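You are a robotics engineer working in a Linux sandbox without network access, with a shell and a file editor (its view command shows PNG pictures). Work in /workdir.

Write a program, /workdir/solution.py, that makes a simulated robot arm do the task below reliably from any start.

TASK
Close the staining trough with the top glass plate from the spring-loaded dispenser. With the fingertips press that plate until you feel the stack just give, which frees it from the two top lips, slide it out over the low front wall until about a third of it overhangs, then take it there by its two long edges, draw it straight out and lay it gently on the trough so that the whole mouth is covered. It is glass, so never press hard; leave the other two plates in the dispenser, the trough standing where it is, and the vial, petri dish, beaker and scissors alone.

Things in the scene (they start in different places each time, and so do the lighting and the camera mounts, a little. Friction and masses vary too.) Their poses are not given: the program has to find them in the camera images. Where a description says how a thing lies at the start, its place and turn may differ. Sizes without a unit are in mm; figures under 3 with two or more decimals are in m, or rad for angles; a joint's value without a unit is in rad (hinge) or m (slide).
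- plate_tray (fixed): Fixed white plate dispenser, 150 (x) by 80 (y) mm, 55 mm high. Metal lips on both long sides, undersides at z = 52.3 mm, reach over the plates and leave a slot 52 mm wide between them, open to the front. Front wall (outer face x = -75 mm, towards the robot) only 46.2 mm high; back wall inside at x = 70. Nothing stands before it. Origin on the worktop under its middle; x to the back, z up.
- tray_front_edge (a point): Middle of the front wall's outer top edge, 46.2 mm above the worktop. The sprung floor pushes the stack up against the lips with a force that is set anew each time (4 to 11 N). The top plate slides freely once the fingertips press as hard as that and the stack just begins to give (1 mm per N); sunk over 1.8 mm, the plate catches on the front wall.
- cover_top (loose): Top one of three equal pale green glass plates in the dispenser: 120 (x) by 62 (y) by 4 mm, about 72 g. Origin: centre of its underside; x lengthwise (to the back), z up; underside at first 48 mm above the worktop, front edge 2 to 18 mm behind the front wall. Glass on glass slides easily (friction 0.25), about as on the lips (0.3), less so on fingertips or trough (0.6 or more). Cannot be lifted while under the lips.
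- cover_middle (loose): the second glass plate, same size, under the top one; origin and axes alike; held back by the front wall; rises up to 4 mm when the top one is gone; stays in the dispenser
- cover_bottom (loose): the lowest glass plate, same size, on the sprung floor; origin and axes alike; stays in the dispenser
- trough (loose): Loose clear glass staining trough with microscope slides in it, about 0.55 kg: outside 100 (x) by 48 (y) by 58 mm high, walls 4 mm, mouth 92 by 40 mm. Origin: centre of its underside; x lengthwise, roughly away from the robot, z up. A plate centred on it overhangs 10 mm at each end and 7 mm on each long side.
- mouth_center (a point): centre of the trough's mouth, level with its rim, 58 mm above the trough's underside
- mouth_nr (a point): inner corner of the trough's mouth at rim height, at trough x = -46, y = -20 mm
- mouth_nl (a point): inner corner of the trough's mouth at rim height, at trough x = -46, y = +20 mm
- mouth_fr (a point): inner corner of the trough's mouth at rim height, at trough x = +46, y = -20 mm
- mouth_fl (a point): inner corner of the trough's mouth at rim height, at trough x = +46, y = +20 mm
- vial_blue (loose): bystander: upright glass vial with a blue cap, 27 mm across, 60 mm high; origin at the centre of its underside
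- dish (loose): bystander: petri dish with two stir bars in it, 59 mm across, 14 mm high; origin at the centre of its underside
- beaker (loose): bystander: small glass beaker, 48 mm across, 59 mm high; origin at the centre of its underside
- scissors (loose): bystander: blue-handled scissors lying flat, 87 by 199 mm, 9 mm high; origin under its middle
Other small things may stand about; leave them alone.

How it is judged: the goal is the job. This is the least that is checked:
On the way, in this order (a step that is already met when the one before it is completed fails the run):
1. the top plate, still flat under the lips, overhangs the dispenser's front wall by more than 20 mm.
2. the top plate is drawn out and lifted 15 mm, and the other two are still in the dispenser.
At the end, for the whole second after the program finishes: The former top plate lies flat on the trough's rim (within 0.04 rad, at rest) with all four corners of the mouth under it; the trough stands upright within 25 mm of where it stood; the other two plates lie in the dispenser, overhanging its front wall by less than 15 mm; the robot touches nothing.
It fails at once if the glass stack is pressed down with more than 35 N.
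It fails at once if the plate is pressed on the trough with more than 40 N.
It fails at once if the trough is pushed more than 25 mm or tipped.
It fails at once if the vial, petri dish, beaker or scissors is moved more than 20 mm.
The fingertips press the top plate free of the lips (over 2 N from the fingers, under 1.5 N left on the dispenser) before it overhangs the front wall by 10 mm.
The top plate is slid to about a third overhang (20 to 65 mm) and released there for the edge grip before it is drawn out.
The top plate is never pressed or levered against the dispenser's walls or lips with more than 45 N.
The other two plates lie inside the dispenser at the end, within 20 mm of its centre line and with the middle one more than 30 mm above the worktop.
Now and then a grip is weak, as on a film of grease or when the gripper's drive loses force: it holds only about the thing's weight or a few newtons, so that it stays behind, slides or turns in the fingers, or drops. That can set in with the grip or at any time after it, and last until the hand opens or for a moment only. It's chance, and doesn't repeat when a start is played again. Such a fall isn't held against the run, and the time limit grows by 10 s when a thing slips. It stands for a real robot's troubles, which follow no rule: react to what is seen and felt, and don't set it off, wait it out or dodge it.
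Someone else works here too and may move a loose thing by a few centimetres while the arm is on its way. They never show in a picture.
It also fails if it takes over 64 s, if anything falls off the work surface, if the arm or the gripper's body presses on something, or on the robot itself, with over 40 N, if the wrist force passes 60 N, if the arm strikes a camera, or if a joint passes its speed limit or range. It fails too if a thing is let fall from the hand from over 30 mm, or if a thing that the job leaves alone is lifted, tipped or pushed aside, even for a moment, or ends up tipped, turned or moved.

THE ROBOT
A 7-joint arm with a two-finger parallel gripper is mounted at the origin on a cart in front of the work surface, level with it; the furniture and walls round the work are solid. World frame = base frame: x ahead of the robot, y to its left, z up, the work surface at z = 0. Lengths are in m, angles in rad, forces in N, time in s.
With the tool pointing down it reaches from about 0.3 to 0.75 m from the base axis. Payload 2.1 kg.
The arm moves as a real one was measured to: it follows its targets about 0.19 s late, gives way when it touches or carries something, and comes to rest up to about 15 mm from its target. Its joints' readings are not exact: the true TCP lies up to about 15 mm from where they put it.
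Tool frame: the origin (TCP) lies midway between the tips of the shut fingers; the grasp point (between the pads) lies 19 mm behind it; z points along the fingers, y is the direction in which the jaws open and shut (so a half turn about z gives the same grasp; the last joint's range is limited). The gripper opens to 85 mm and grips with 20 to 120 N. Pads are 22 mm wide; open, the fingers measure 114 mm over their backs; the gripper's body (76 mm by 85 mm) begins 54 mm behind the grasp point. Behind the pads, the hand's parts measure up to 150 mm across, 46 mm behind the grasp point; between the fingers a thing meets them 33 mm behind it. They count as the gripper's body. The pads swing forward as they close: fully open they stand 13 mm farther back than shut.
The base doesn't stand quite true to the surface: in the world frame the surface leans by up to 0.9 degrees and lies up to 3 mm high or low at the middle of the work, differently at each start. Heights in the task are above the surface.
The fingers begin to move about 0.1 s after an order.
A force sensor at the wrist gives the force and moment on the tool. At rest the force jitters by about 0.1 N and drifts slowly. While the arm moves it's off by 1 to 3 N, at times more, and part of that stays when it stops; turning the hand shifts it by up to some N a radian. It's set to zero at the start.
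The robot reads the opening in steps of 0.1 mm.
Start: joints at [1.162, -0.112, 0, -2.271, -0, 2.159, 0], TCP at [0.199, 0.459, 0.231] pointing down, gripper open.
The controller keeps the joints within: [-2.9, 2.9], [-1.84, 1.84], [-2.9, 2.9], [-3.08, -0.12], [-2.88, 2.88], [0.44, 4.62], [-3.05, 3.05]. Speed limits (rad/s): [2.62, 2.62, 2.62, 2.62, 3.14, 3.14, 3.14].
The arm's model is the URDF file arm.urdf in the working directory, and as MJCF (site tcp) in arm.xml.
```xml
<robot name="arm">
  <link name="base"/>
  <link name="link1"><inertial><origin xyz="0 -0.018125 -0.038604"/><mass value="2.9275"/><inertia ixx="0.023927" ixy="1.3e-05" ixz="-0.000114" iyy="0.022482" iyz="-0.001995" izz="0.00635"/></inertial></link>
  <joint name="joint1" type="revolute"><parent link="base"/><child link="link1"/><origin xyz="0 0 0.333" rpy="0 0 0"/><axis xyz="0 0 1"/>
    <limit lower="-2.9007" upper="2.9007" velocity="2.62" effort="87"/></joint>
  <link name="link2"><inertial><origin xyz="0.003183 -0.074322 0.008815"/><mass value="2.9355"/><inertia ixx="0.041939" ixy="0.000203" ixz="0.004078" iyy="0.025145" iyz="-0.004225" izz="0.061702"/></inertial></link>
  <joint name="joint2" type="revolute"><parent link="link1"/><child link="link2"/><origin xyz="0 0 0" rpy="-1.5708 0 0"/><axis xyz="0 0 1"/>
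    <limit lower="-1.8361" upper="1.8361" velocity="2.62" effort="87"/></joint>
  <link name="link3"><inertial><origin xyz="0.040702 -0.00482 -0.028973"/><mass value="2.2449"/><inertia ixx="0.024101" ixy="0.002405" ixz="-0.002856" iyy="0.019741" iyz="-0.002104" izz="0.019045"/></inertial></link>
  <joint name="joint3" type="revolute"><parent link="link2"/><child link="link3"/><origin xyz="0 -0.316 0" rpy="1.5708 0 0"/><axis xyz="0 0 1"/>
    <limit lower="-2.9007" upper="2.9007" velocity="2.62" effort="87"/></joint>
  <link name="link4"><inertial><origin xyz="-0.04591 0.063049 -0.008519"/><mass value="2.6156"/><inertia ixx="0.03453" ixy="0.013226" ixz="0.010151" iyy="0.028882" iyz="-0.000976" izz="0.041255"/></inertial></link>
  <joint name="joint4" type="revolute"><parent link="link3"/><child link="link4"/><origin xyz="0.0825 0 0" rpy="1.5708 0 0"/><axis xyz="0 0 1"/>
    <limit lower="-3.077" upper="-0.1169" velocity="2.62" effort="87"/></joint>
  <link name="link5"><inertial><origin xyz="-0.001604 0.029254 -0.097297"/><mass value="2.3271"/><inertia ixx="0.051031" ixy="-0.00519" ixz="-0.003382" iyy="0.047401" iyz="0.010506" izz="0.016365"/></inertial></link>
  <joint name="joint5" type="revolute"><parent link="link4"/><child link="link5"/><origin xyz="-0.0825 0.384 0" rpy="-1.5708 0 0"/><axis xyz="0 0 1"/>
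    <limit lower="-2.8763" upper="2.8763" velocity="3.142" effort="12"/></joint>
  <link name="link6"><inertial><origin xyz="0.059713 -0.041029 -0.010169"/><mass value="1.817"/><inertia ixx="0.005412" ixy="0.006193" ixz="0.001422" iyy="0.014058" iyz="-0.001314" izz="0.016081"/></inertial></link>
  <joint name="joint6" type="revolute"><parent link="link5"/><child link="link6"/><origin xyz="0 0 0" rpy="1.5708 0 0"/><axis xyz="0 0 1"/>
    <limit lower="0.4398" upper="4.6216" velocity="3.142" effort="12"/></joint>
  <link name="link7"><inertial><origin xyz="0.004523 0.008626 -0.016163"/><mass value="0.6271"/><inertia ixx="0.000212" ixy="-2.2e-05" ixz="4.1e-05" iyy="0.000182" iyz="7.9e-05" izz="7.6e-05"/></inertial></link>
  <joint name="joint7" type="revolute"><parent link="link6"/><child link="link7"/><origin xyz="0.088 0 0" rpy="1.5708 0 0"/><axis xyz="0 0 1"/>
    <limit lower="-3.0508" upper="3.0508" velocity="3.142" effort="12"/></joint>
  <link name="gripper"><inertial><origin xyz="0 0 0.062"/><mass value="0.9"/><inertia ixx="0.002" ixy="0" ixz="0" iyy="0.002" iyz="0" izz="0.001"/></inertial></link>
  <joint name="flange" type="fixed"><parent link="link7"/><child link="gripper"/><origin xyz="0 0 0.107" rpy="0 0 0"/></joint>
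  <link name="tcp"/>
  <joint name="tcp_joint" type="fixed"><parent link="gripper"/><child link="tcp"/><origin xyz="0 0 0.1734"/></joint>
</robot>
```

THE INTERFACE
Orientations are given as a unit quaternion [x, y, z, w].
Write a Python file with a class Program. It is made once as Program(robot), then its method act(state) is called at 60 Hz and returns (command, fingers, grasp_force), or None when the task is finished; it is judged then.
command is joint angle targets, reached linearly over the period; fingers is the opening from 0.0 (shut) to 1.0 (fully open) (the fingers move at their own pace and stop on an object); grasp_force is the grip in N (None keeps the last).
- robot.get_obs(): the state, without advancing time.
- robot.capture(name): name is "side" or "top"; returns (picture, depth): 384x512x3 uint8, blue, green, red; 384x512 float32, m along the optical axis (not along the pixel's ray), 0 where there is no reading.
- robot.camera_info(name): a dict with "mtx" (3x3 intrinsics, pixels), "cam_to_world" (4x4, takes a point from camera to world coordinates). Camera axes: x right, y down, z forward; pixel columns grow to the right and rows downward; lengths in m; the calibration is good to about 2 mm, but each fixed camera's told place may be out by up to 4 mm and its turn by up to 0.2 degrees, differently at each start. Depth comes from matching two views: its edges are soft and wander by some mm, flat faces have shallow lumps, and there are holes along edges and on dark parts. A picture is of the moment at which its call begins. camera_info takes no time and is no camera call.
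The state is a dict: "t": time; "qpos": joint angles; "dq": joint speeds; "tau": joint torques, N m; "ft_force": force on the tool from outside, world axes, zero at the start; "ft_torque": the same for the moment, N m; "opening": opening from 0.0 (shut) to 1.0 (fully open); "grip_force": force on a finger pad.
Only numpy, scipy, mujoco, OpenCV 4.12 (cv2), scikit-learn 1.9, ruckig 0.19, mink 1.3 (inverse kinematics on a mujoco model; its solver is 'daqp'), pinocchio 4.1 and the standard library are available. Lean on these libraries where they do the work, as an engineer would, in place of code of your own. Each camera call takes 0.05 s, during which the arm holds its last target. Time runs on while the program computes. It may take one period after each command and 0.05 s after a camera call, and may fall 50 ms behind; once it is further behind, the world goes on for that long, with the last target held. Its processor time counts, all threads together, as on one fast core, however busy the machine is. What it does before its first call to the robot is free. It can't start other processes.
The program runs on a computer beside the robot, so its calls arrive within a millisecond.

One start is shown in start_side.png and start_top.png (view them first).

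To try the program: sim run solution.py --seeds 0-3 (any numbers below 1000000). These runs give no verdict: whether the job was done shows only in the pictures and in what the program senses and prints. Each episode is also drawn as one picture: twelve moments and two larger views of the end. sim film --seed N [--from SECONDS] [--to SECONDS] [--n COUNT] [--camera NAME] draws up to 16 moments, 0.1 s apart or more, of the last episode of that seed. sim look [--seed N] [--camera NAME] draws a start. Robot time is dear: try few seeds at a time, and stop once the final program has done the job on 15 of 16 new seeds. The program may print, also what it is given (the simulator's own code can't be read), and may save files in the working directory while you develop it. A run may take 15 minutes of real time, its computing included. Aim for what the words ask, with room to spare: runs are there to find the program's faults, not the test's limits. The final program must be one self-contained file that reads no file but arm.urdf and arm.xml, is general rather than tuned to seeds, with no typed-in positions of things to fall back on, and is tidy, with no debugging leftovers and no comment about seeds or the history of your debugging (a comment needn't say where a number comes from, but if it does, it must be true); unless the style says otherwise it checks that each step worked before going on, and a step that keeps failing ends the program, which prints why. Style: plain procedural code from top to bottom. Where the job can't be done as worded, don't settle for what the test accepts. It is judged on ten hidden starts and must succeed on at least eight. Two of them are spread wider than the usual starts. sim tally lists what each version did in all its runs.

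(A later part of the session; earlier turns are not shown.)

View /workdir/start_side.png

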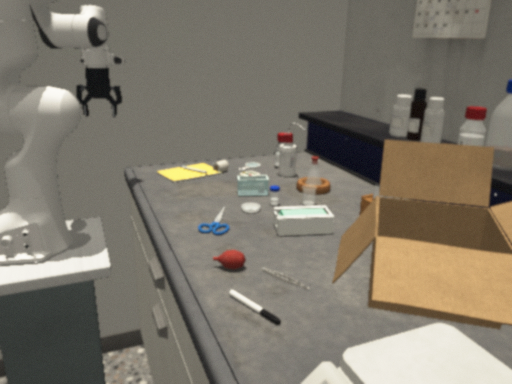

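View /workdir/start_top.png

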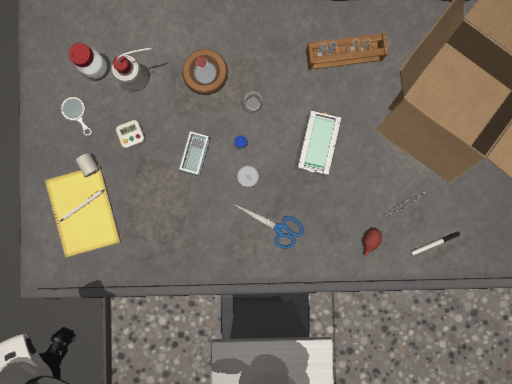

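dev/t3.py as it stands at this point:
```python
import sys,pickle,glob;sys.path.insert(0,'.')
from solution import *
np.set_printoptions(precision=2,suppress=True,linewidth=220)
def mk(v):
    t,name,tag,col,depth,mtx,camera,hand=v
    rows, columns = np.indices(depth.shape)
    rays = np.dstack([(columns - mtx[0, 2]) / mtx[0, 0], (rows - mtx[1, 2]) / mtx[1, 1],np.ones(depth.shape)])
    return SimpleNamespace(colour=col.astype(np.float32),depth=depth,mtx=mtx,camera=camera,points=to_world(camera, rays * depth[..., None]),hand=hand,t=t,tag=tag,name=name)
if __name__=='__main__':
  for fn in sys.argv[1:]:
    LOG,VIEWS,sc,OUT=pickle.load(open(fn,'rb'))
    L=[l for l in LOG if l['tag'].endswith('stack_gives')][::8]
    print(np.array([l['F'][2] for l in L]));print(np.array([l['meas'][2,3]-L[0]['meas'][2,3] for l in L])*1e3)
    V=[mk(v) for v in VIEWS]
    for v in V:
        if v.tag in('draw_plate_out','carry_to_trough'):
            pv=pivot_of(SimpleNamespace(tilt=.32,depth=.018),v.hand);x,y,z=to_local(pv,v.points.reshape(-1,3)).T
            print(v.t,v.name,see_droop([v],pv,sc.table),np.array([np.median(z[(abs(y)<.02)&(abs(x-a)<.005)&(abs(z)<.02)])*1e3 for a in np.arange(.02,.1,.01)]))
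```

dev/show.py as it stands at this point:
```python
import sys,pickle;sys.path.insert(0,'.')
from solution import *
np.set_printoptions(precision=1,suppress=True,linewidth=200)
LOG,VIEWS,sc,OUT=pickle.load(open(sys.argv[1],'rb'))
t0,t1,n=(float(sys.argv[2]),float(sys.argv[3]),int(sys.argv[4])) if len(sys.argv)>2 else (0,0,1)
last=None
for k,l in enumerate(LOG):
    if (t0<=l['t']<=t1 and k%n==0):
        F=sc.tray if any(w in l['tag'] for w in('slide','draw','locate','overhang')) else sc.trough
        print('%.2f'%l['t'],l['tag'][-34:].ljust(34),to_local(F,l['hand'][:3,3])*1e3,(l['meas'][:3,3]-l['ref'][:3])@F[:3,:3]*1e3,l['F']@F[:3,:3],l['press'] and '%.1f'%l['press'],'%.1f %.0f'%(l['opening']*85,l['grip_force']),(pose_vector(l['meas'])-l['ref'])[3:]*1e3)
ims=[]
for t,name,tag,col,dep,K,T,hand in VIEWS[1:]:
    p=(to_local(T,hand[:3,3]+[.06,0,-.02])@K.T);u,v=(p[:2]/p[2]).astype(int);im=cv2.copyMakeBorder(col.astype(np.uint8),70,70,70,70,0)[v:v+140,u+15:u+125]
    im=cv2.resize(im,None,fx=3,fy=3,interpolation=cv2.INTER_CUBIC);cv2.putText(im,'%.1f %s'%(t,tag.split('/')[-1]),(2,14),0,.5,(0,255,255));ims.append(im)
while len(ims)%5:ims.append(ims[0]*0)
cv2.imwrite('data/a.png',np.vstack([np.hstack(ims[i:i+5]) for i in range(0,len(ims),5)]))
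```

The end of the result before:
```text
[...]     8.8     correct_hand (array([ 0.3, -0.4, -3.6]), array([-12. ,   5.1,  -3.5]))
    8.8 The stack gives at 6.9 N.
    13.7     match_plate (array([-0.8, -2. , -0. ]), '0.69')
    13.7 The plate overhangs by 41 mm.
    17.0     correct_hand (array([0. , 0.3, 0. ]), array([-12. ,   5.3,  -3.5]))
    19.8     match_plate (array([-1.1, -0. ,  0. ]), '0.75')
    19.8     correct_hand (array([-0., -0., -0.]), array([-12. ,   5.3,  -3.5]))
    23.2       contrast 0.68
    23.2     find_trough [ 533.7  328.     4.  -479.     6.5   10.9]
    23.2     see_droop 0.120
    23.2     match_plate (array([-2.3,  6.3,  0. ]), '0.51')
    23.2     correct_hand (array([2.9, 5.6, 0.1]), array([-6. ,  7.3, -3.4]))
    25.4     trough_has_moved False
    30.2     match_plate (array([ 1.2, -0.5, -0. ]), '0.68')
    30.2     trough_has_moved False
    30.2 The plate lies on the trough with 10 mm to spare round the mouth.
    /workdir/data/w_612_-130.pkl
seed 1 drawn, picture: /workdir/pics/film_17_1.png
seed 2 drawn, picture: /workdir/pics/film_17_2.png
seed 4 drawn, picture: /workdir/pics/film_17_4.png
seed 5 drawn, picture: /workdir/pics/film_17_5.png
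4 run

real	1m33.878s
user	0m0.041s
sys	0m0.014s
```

```bash
cd /workdir; python dev/t3.py data/w_612_-130.pkl data/w_625_259.pkl data/w_587_190.pkl 2>&1 | grep -v -i warn; python dev/show.py data/w_612_-130.pkl 7.5 30 12
```

View /workdir/data/a.png

```text
[3.96 2.81 2.84 2.98 3.73 4.4  4.92 5.52 6.   6.22 6.61 6.96]
[ 0.    0.06  0.06  0.03 -0.02 -0.08 -0.12 -0.19 -0.27 -0.33 -0.51 -0.95]
[2.89 2.64 3.32 4.06 4.58 4.98 5.5  5.93 6.38 6.47 6.98 7.41 7.56 8.04 8.4  8.69 8.79 8.98 9.03]
[ 0.   -0.   -0.04 -0.08 -0.1  -0.13 -0.16 -0.18 -0.21 -0.24 -0.28 -0.34 -0.41 -0.49 -0.57 -0.61 -0.68 -0.82 -1.08]
[3.61 2.45 2.21 2.83 3.78 4.53 5.06 5.58 6.1  6.59 6.98 7.32 7.77 7.92]
[ 0.    0.08  0.08  0.03 -0.03 -0.08 -0.1  -0.13 -0.17 -0.23 -0.3  -0.38 -0.48 -0.67]
7.58 _and_slide/press_until_stack_gives [ 5.7  0.8 60.3] [-0.4  0.6 -0.2] [-1.5  0.1  4.3] 4.8 -0.0 2 [-0.3  1.   0.3]
7.78 _and_slide/press_until_stack_gives [ 5.6  0.8 60.2] [-0.4  0.6  0.3] [-1.7  0.2  5.1] 5.5 -0.0 3 [-0.3  1.1  0.3]
7.97 _and_slide/press_until_stack_gives [ 5.6  0.7 60.1] [-0.4  0.6  0.5] [-1.6  0.7  5.9] 6.2 -0.0 3 [-0.3  1.   0.1]
8.18 _and_slide/press_until_stack_gives [ 5.9  0.6 60. ] [-0.1  0.5  0.9] [-1.5  0.7  6.3] 6.9 -0.0 3 [-0.4  0.4 -0.3]
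8.38 _and_slide/press_until_stack_gives [ 6.2  0.5 59.5] [0.1 0.4 1.1] [-1.7  0.6  7. ] 7.6 -0.0 3 [-0.4  0.4 -0.4]
8.57 slide/press_until_stack_gives/wait [ 6.3  0.5 59.1] [0.2 0.4 0.5] [-1.7  0.6  7.3] 6.9 -0.0 4 [-0.5  0.8 -0.4]
8.78 slide/press_until_stack_gives/wait [ 6.5  0.4 59.3] [0.5 0.3 0.4] [-1.5  0.5  7.1] 6.9 -0.0 4 [-0.5  0.  -0.6]
8.97 ide_plate_out/press_and_slide/move [ 7.   0.  55.7] [1.1 0.3 0.1] [-1.8  0.5  7.2] 6.9 -0.0 4 [-0.5 -0.1 -0.7]
9.18 ide_plate_out/press_and_slide/move [ 7.5 -0.4 56.5] [ 5.6 -0.2  0.7] [-0.8  1.2  6.8] 6.9 -0.0 3 [ 0.5 -5.2 -3.5]
9.38 ide_plate_out/press_and_slide/move [ 6.3 -0.5 56.6] [ 9.5 -0.3  3.1] [2.4 0.9 5.6] 6.9 -0.0 3 [  0.6 -13.   -5.8]
9.57 ide_plate_out/press_and_slide/move [ 1.1 -1.6 56.5] [ 9.4 -1.4  3.9] [1.9 0.1 6. ] 6.9 -0.0 3 [ -0.2 -11.4  -4.8]
9.78 ide_plate_out/press_and_slide/move [-5.6 -2.9 56.3] [ 7.7 -2.7  4.2] [2.5 0.1 6.4] 6.9 -0.0 3 [-1.1 -7.5 -3.2]
9.97 ide_plate_out/press_and_slide/move [-11.9  -3.   56.1] [ 6.5 -2.9  4.6] [1.6 0.1 6.5] 6.9 -0.0 3 [-1.8 -4.3 -1.2]
10.18 ide_plate_out/press_and_slide/move [-18.   -2.3  55.9] [ 5.4 -2.2  4.6] [ 1.9 -0.2  6.9] 6.9 -0.0 3 [-2.3 -2.1  1.5]
10.38 ide_plate_out/press_and_slide/move [-23.9  -1.2  55.8] [ 4.5 -1.1  5.1] [ 1.6 -0.3  6.8] 6.9 -0.0 3 [-2.7 -2.9  1.5]
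10.57 ide_plate_out/press_and_slide/move [-29.5   0.   55.4] [4.  0.1 4.9] [ 1.6 -0.3  6.8] 6.9 -0.0 3 [-2.8 -3.9  1.4]
10.78 ide_plate_out/press_and_slide/move [-34.2  -0.2  55.7] [ 4.3 -0.2  5.8] [2.3 0.3 6.1] 6.9 -0.0 3 [-3.2 -4.5  1.7]
10.97 ide_plate_out/press_and_slide/move [-39.3  -0.5  55.3] [ 4.3 -0.5  5.9] [1.8 0.  7. ] 6.9 -0.0 3 [-3.3 -4.6  1.3]
11.18 ide_plate_out/press_and_slide/move [-44.6  -0.4  55.1] [ 4.  -0.5  5.7] [2.2 0.2 6.6] 6.9 -0.0 3 [-2.8 -4.2  1.2]
11.38 ide_plate_out/press_and_slide/move [-50.1  -0.3  54.9] [ 2.4 -0.4  6. ] [ 1.8 -0.1  6.4] 6.9 -0.0 3 [-2.2 -3.4  0.2]
11.57 ide_plate_out/press_and_slide/wait [-52.3  -0.2  54.6] [ 0.7 -0.3  6.1] [ 1.8 -0.3  6.6] 6.9 -0.0 3 [-0.9 -3.2 -1. ]
11.78 ide_plate_out/press_and_slide/wait [-52.3  -0.2  54.5] [ 0.7 -0.2  6.3] [ 2.  -0.3  6.8] 6.9 -0.0 3 [-0.3 -2.9 -1.4]
11.97 ut/look_at_overhang/step_back/move [-52.4  -0.6  56.5] [ 0.6 -0.8  0.1] [ 1.2 -0.4  2.8] None -0.0 0 [ 4.2 -1.1 -4. ]
12.18 ut/look_at_overhang/step_back/move [-56.3   1.3  66. ] [-3.7  1.  -8.9] [0.2 0.1 0.1] None 0.0 0 [ 7.7  4.9 -7. ]
12.38 ut/look_at_overhang/step_back/move [-57.3   2.3  84.4] [-4.9  1.9 -4.7] [-0.1 -0.   1.2] None 0.0 0 [ 6.1 10.  -1.4]
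12.57 ut/look_at_overhang/step_back/move [-56.6   3.6  89.5] [-3.   3.3 -0.2] [ 0.1 -0.1 -0.1] None 0.0 0 [3.1 7.4 1.4]
12.78 ut/look_at_overhang/step_back/move [-63.2   3.   89. ] [12.1  2.8 -2.5] [1.8 0.1 0.1] None 28.2 0 [ 1.9 -5.   1. ]
12.97 ut/look_at_overhang/step_back/move [-99.7   0.7  91.6] [23.   0.6 -3.9] [ 0.5 -1.  -0.6] None 57.7 0 [  0.  -15.4  -1.1]
13.18 ut/look_at_overhang/step_back/move [-150.7   -0.1   95.2] [13.6 -0.2 -3.8] [-1.3  1.  -1.3] None 84.3 0 [-1.5 -5.4  0.7]
13.38 ut/look_at_overhang/step_back/move [-180.     2.    97.3] [-3.2  1.9 -2.7] [-1.   0.6 -0. ] None 84.9 0 [-1.3  8.6  3.6]
13.57 ut/look_at_overhang/step_back/wait [-182.5    2.5   98.6] [-5.6  2.4 -1.4] [ 0.1 -0.2  0.2] None 84.9 0 [-1.5  8.5  4. ]
13.88 take_plate/draw_plate_out/move     [-182.4    2.3   97.8] [-7.4  2.2 -1.3] [ 0.1 -0.3  0. ] None 84.9 0 [-1.9  9.5  4.1]
14.07 take_plate/draw_plate_out/move     [-172.6    1.8   92.8] [-21.3   1.5   4.8] [-1.6 -0.1 -0.3] None 84.9 0 [-1.1  7.5  3.9]
14.28 take_plate/draw_plate_out/move     [-134.9    1.4   78.1] [-22.7   1.    8.4] [ 0.7  0.7 -0.4] None 84.9 0 [1.6 2.5 2.9]
14.47 take_plate/draw_plate_out/move     [-98.5  -0.   64.2] [-6.2 -0.5  3.8] [ 2.4  0.  -0.2] None 84.9 0 [ 1.  -2.8 -2.6]
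14.68 e_plate/draw_plate_out/settle/wait [-90.4  -1.8  60.8] [ 1.  -2.3  0.9] [ 0.6 -0.2  0.1] None 84.9 0 [-1.4 -1.6 -2.7]
14.88 take_plate/draw_plate_out/settle   [-90.7  -1.5  60.2] [ 0.7 -1.9  0.2] [ 0.1 -0.3  0.2] None 84.9 0 [-1.3  0.1 -1.8]
15.07 take_plate/draw_plate_out/move     [-90.7  -0.5  59.9] [ 0.7 -1.   1.6] [-0.1  0.3  0.2] None 84.9 0 [-0.1  0.5 -1.3]
15.28 take_plate/draw_plate_out/move     [-92.8   0.8  54.3] [-1.4  0.4  3. ] [-0.6 -0.2  0.1] None 84.9 0 [-2.4  7.2  1.3]
15.47 take_plate/draw_plate_out/move     [-94.2   1.2  45.4] [-2.9  0.9  2.2] [-0.1  0.2 -0.2] None 84.9 0 [-3.7  9.8  2.7]
15.68 take_plate/draw_plate_out/move     [-93.6   1.   37.8] [-2.3  0.9  2.2] [ 0.1 -0.5 -0.3] None 84.9 0 [-3.8  7.9  2.5]
15.88 take_plate/draw_plate_out/move     [-92.8   0.8  32.4] [-1.5  0.7 -0.6] [ 0.3 -0.2 -0.5] None 84.9 0 [-3.1  6.1  2. ]
16.07 e_plate/draw_plate_out/settle/wait [-92.    0.5  32.2] [-0.7  0.4 -0.7] [-0. -0.  0.] None 84.9 0 [-2.2  3.8  0.9]
16.27 late/draw_plate_out/close_on_plate [-91.6   0.4  32.5] [-0.3  0.3 -0.4] [ 0.1 -0.  -0.1] None 84.9 0 [-1.5  2.4  0.4]
16.48 late/draw_plate_out/close_on_plate [-91.4   0.3  32.6] [-0.2  0.2 -0.3] [ 0.2  0.  -0.2] None 76.1 0 [-1.   1.8  0. ]
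16.68 late/draw_plate_out/close_on_plate [-91.4   0.3  32.7] [-0.1  0.2 -0.2] [ 0.1  0.1 -0.1] None 65.0 0 [-0.7  1.4 -0.2]
16.88 ut/close_on_plate/set_fingers/wait [-91.3  -0.3  32.8] [ 0.  -0.4 -0.7] [-2.1  0.   2.5] None 60.8 32 [-0.8  0.6 -0.7]
17.07 take_plate/draw_plate_out/move     [-91.1  -0.   33.2] [ 0.4 -0.4 -1.2] [-2.8  0.1  1.7] None 60.8 32 [-0.8 -0.  -0.8]
17.27 take_plate/draw_plate_out/move     [-91.2  -0.   33.4] [ 5.5 -0.4 -0.5] [ 2.6  0.1 -3.5] None 60.6 33 [-1.1 -0.3 -0.7]
17.48 take_plate/draw_plate_out/move     [-94.   -0.3  32.9] [11.6 -0.6  0.8] [ 3.4  0.2 -0.1] None 60.6 34 [-1.7 -9.5 -2.4]
17.68 take_plate/draw_plate_out/move     [-106.    -0.5   32.9] [ 8.6 -0.8  1. ] [ 2.8 -0.4 -1.3] None 60.6 34 [-3.  -6.6 -2.4]
17.88 take_plate/draw_plate_out/move     [-117.6   -0.6   32.8] [ 6.2 -0.9  1.2] [ 3.1 -0.7 -1.5] None 60.6 34 [-3.1 -3.9 -2.5]
18.07 take_plate/draw_plate_out/move     [-127.6   -0.4   32.7] [ 5.2 -0.6  1.2] [ 3.9  0.3 -0.4] None 60.6 34 [-2.4 -2.5 -2.2]
18.27 take_plate/draw_plate_out/move     [-137.3    0.2   32.5] [4.5 0.  1.1] [ 2.8 -0.  -0.7] None 60.6 34 [-1.1 -1.4 -1.7]
18.48 take_plate/draw_plate_out/move     [-146.5    1.2   32.4] [4.5 1.1 1.2] [ 3.9 -0.3 -0.6] None 60.6 34 [ 0.4 -1.2 -1.2]
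18.68 take_plate/draw_plate_out/move     [-160.7    1.7   29.8] [-0.7  1.6 -1.4] [-0.2  0.2  0.1] None 60.6 34 [ 1.5  7.5 -0.4]
18.88 take_plate/draw_plate_out/move     [-169.     1.7   30.9] [ 0.   1.6 -0.2] [-0.   0.3 -0.3] None 60.6 34 [1.7 5.7 0.1]
19.07 take_plate/draw_plate_out/move     [-177.1    1.7   30.2] [ 1.   1.6 -0.7] [-0.1  0.4 -0.9] None 60.6 34 [1.4 6.3 1.2]
19.27 take_plate/draw_plate_out/move     [-184.5    1.6   30. ] [ 0.9  1.5 -0.9] [ 0.4 -0.  -0.6] None 60.6 34 [1.2 5.8 2. ]
19.48 take_plate/draw_plate_out/wait     [-187.4    1.4   30.3] [-0.9  1.3 -0.5] [ 0.2  0.  -0.6] None 60.6 34 [2.1 4.6 1.8]
19.68 take_plate/draw_plate_out/wait     [-187.1    1.3   30.8] [-0.6  1.2 -0. ] [ 0.3  0.3 -0.7] None 60.6 34 [2.1 3.6 1.6]
19.98 _on_trough/wait_before_trough/move [ 105.3 -433.5   30.9] [-0.8  0.7 -1.2] [ 0.3  0.1 -0.7] None 60.6 34 [1.5 3.3 1.5]
20.18 _on_trough/wait_before_trough/move [ 106.5 -436.    38.7] [  0.8  -2.5 -13.9] [ 0.  -0.1 -2.2] None 60.6 34 [ 5.2 -0.4 -6.3]
20.38 _on_trough/wait_before_trough/move [ 108.8 -437.5   66.8] [  3.7  -5.  -17.1] [ 1.4 -0.6 -0.7] None 60.6 34 [  5.  -19.1  -1. ]
20.57 _on_trough/wait_before_trough/move [ 107.6 -432.7   92.3] [ 2.7 -0.2 -1.9] [-0.4  1.3  1.2] None 60.6 34 [  8.7 -14.8   2.5]
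20.77 _on_trough/wait_before_trough/move [ 106.9 -436.4   96.4] [ 3.3 -6.4  2. ] [ 0.7 -0.8 -1. ] None 60.6 34 [ 5.3 -1.9 -7.2]
20.98 _on_trough/wait_before_trough/move [  96.7 -425.    94.6] [  6.8 -17.6  -0.7] [ 1.5 -1.6  0.2] None 60.6 34 [17.2  3.5 -1.8]
21.18 _on_trough/wait_before_trough/move [  74.  -389.3   94.5] [ 12.  -27.6  -2.8] [ 1.9 -1.3  0.8] None 60.6 34 [25.6  5.5  1.4]
21.38 _on_trough/wait_before_trough/move [  43.3 -334.2   98.3] [ 12.  -22.2  -1.2] [2.1 3.6 1.6] None 60.3 33 [32.2  2.6  9.8]
21.57 _on_trough/wait_before_trough/move [  12.1 -287.1  101.5] [ 11.2 -25.1  -0.1] [-1.2  0.1 -0.2] None 60.3 33 [33.3  9.6  5.7]
21.77 _on_trough/wait_before_trough/move [ -13.2 -241.5  107. ] [ 16.1 -29.7   3.2] [ 1.2 -0.8  0.7] None 60.3 33 [30.   9.6 -0.5]
21.98 _on_trough/wait_before_trough/move [ -39.8 -191.9  109.7] [ 19.5 -30.4   3.7] [ 0.8 -0.6  0.2] None 60.3 33 [29.3 12.3 -4.1]
22.18 _on_trough/wait_before_trough/move [ -69.1 -138.6  108.5] [ 20.1 -27.4   0.4] [ 0.1  1.6 -1.6] None 60.3 33 [16.7 -7.  -4.9]
22.38 _on_trough/wait_before_trough/move [-99.7 -86.8 108.8] [ 19.3 -26.2  -1.5] [-1.1  0.9 -0.1] None 60.3 33 [14.4 -5.9 -2.6]
22.57 _on_trough/wait_before_trough/move [-130.6  -35.5  111.1] [ 13.3 -17.4  -1. ] [ 1.  -0.6 -0.8] None 60.3 33 [ 8.  -4.4 -0.2]
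22.77 _on_trough/wait_before_trough/move [-149.2   -3.3  113.6] [ 4.8 -2.6  0.7] [-0.2  1.7 -0.4] None 60.3 33 [-3.  -3.4  6.7]
22.98 ugh/wait_before_trough/settle/wait [-152.2    1.9  114.1] [2.2 1.8 1.2] [-0.1  0.3 -0.9] None 60.3 33 [-6.  -4.1  5.8]
23.64 lay_plate_on_trough/move           [-153.     7.6  113.9] [1.4 1.2 0.9] [ 0.1  0.  -0.9] None 60.3 33 [-4.4 -4.2  2.6]
23.84 lay_plate_on_trough/move           [-151.1    6.9  113.6] [-8.2  1.1  2.7] [-1.   0.3 -1.2] None 60.3 33 [-7.2 -3.6  1.8]
24.04 lay_plate_on_trough/move           [-122.4    1.1  107.1] [-23.1  -2.4   4.1] [-1.7 -1.   0.6] None 60.3 33 [-12.1   1.6  -6. ]
24.24 lay_plate_on_trough/move           [-71.4  -2.   96.6] [-20.4  -3.3   2.3] [-0.7 -0.1 -1.3] None 60.3 33 [-10.1   3.2 -10.9]
24.44 lay_plate_on_trough/move           [-37.5  -1.6  90.8] [-4.7 -2.2 -0.2] [ 1.5  0.5 -1.1] None 60.3 33 [ -3.7  -1.3 -10.9]
24.64 lay_plate_on_trough/move           [-33.1  -0.1  90.5] [-0.7 -0.7  0.4] [ 0.   0.2 -1. ] None 60.3 33 [-1.1 -1.9 -6.3]
24.84 lay_plate_on_trough/move           [-31.9   0.2  85.8] [ 0.4 -0.4  6.8] [ 0.5  0.1 -0.2] None 60.3 33 [ 0.2  0.6 -3.3]
25.04 lay_plate_on_trough/move           [-32.4   0.2  70.7] [-0.1 -0.2  3. ] [ 0.2  0.1 -0.9] None 60.3 33 [ 4.1  3.1 -3.4]
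25.24 lay_plate_on_trough/settle/wait    [-33.    0.6  65.7] [-0.7  0.2 -1.2] [ 0.4 -0.  -0.8] None 60.3 33 [ 3.8  3.7 -1.7]
25.44 lay_plate_on_trough/move           [-32.9   1.   65.9] [-0.7  0.6 -1. ] [0. 0. 0.] None 60.3 33 [ 3.2  2.7 -0.1]
25.74 lay_plate_on_trough/move           [-32.8   1.   65.9] [-0.6  0.6 -0.3] [-0.   0.1  0.1] None 60.3 33 [2.5 2.1 0.2]
25.94 lay_plate_on_trough/move           [-32.7   1.2  65.8] [-0.4  0.9  2.4] [-0.2 -0.1  0.2] None 60.3 33 [1.8 0.5 1. ]
26.14 lay_plate_on_trough/move           [-33.1   1.1  62.7] [-0.9  0.8  2.3] [-0.5 -0.1  0.4] None 60.3 33 [1.7 0.6 0.8]
26.34 lay_plate_on_trough/move           [-33.7   0.8  58.6] [-1.5  0.5  1.2] [-0.1  0.2  0.1] None 60.3 33 [ 1.7  1.5 -0.1]
26.54 lay_plate_on_trough/move           [-33.7   0.6  55.6] [-1.5  0.4  1.2] [-0.   0.3  0.5] None 60.3 33 [1.5 1.3 0.1]
26.74 lay_plate_on_trough/move           [-33.1   0.8  54.7] [-0.9  0.7  3.3] [-0.3 -0.1  1.4] None 60.3 33 [ 0.9 -0.7  1.9]
26.94 lay_plate_on_trough/move           [-32.8   1.   53.4] [-0.6  0.9  5. ] [-0.5  0.2  2.6] None 60.3 33 [ 0.4 -2.1  2.9]
27.14 lay_plate_on_trough/move           [-32.4   1.4  51.1] [-0.2  1.3  5.7] [-0.2  0.2  2.8] None 60.3 32 [ 0.  -2.9  3.3]
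27.34 lay_plate_on_trough/wait           [-31.9   2.3  48.8] [0.3 2.2 4.1] [-0.8  0.3  4.1] 3.5 60.3 32 [-0.8 -3.4  5.8]
27.54 lay_plate_on_trough/wait           [-31.7   2.3  48.7] [0.5 2.2 1.5] [-1.3  0.2  5.6] 3.5 60.3 32 [-1.1 -3.4  6. ]
27.74 lay_plate_on_trough/wait           [-31.6   2.4  48.7] [ 0.5  2.2 -0.1] [-1.1  0.2  4.5] 3.5 60.3 32 [-1.2 -3.4  6.1]
27.94 lay_plate_on_trough/wait           [-31.5   2.6  49.3] [ 0.6  2.4 -2.7] [-0.5  0.2  2. ] 1.0 60.3 32 [-1.8 -3.   7. ]
28.14 y_plate_on_trough/set_fingers/wait [-31.2   2.6  50.2] [1.  2.4 0.2] [-0.5 -0.1  1.4] None 60.3 32 [-2.3 -1.3  8. ]
28.34 y_plate_on_trough/set_fingers/wait [-31.1   1.6  49.2] [ 1.1  1.4 -0.9] [0.  0.  0.6] None 79.9 0 [-2.2 -0.8  5.7]
28.54 step_back/move                     [-31.1   1.7  49.5] [ 1.1  1.4 -1.4] [-0.2  0.   0.4] None 80.0 0 [-1.8 -1.   5.6]
28.74 step_back/move                     [-29.9   2.   56.8] [ 1.9  0.9 -9.7] [-1.  -0.9 -0.8] None 80.0 0 [-2.  -1.3  4.1]
28.94 step_back/move                     [-27.2   2.9  79.1] [ 4.2  0.8 -4. ] [ 0.1 -0.8  0.6] None 80.0 0 [-2.7 -3.8  4.4]
29.14 step_back/move                     [-27.6   2.3  86.1] [4.3 0.2 1.7] [ 0.  -0.2  0.5] None 80.0 0 [-1.5 -4.3  3.1]
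29.34 step_back/move                     [-35.3   2.1  86.7] [15.1  0.1 -4.2] [ 1.1 -0.1  0. ] None 84.9 0 [ 5.2  1.2 -0.3]
29.54 step_back/move                     [-76.2   3.8  98.9] [23.   2.4 -9.5] [ 1.4  1.1 -0.3] None 84.9 0 [ 7.9  8.3 -0.2]
29.74 step_back/move                     [-132.8    3.   117.3] [12.5  2.5 -7.4] [-2.1 -0.  -0.3] None 84.9 0 [ 8.7  8.1 -0. ]
29.94 step_back/move                     [-159.4   -0.2  128.3] [ 0.4 -0.3 -1.6] [-1.7 -0.6  1.5] None 84.9 0 [5.2 2.5 0.5]
```

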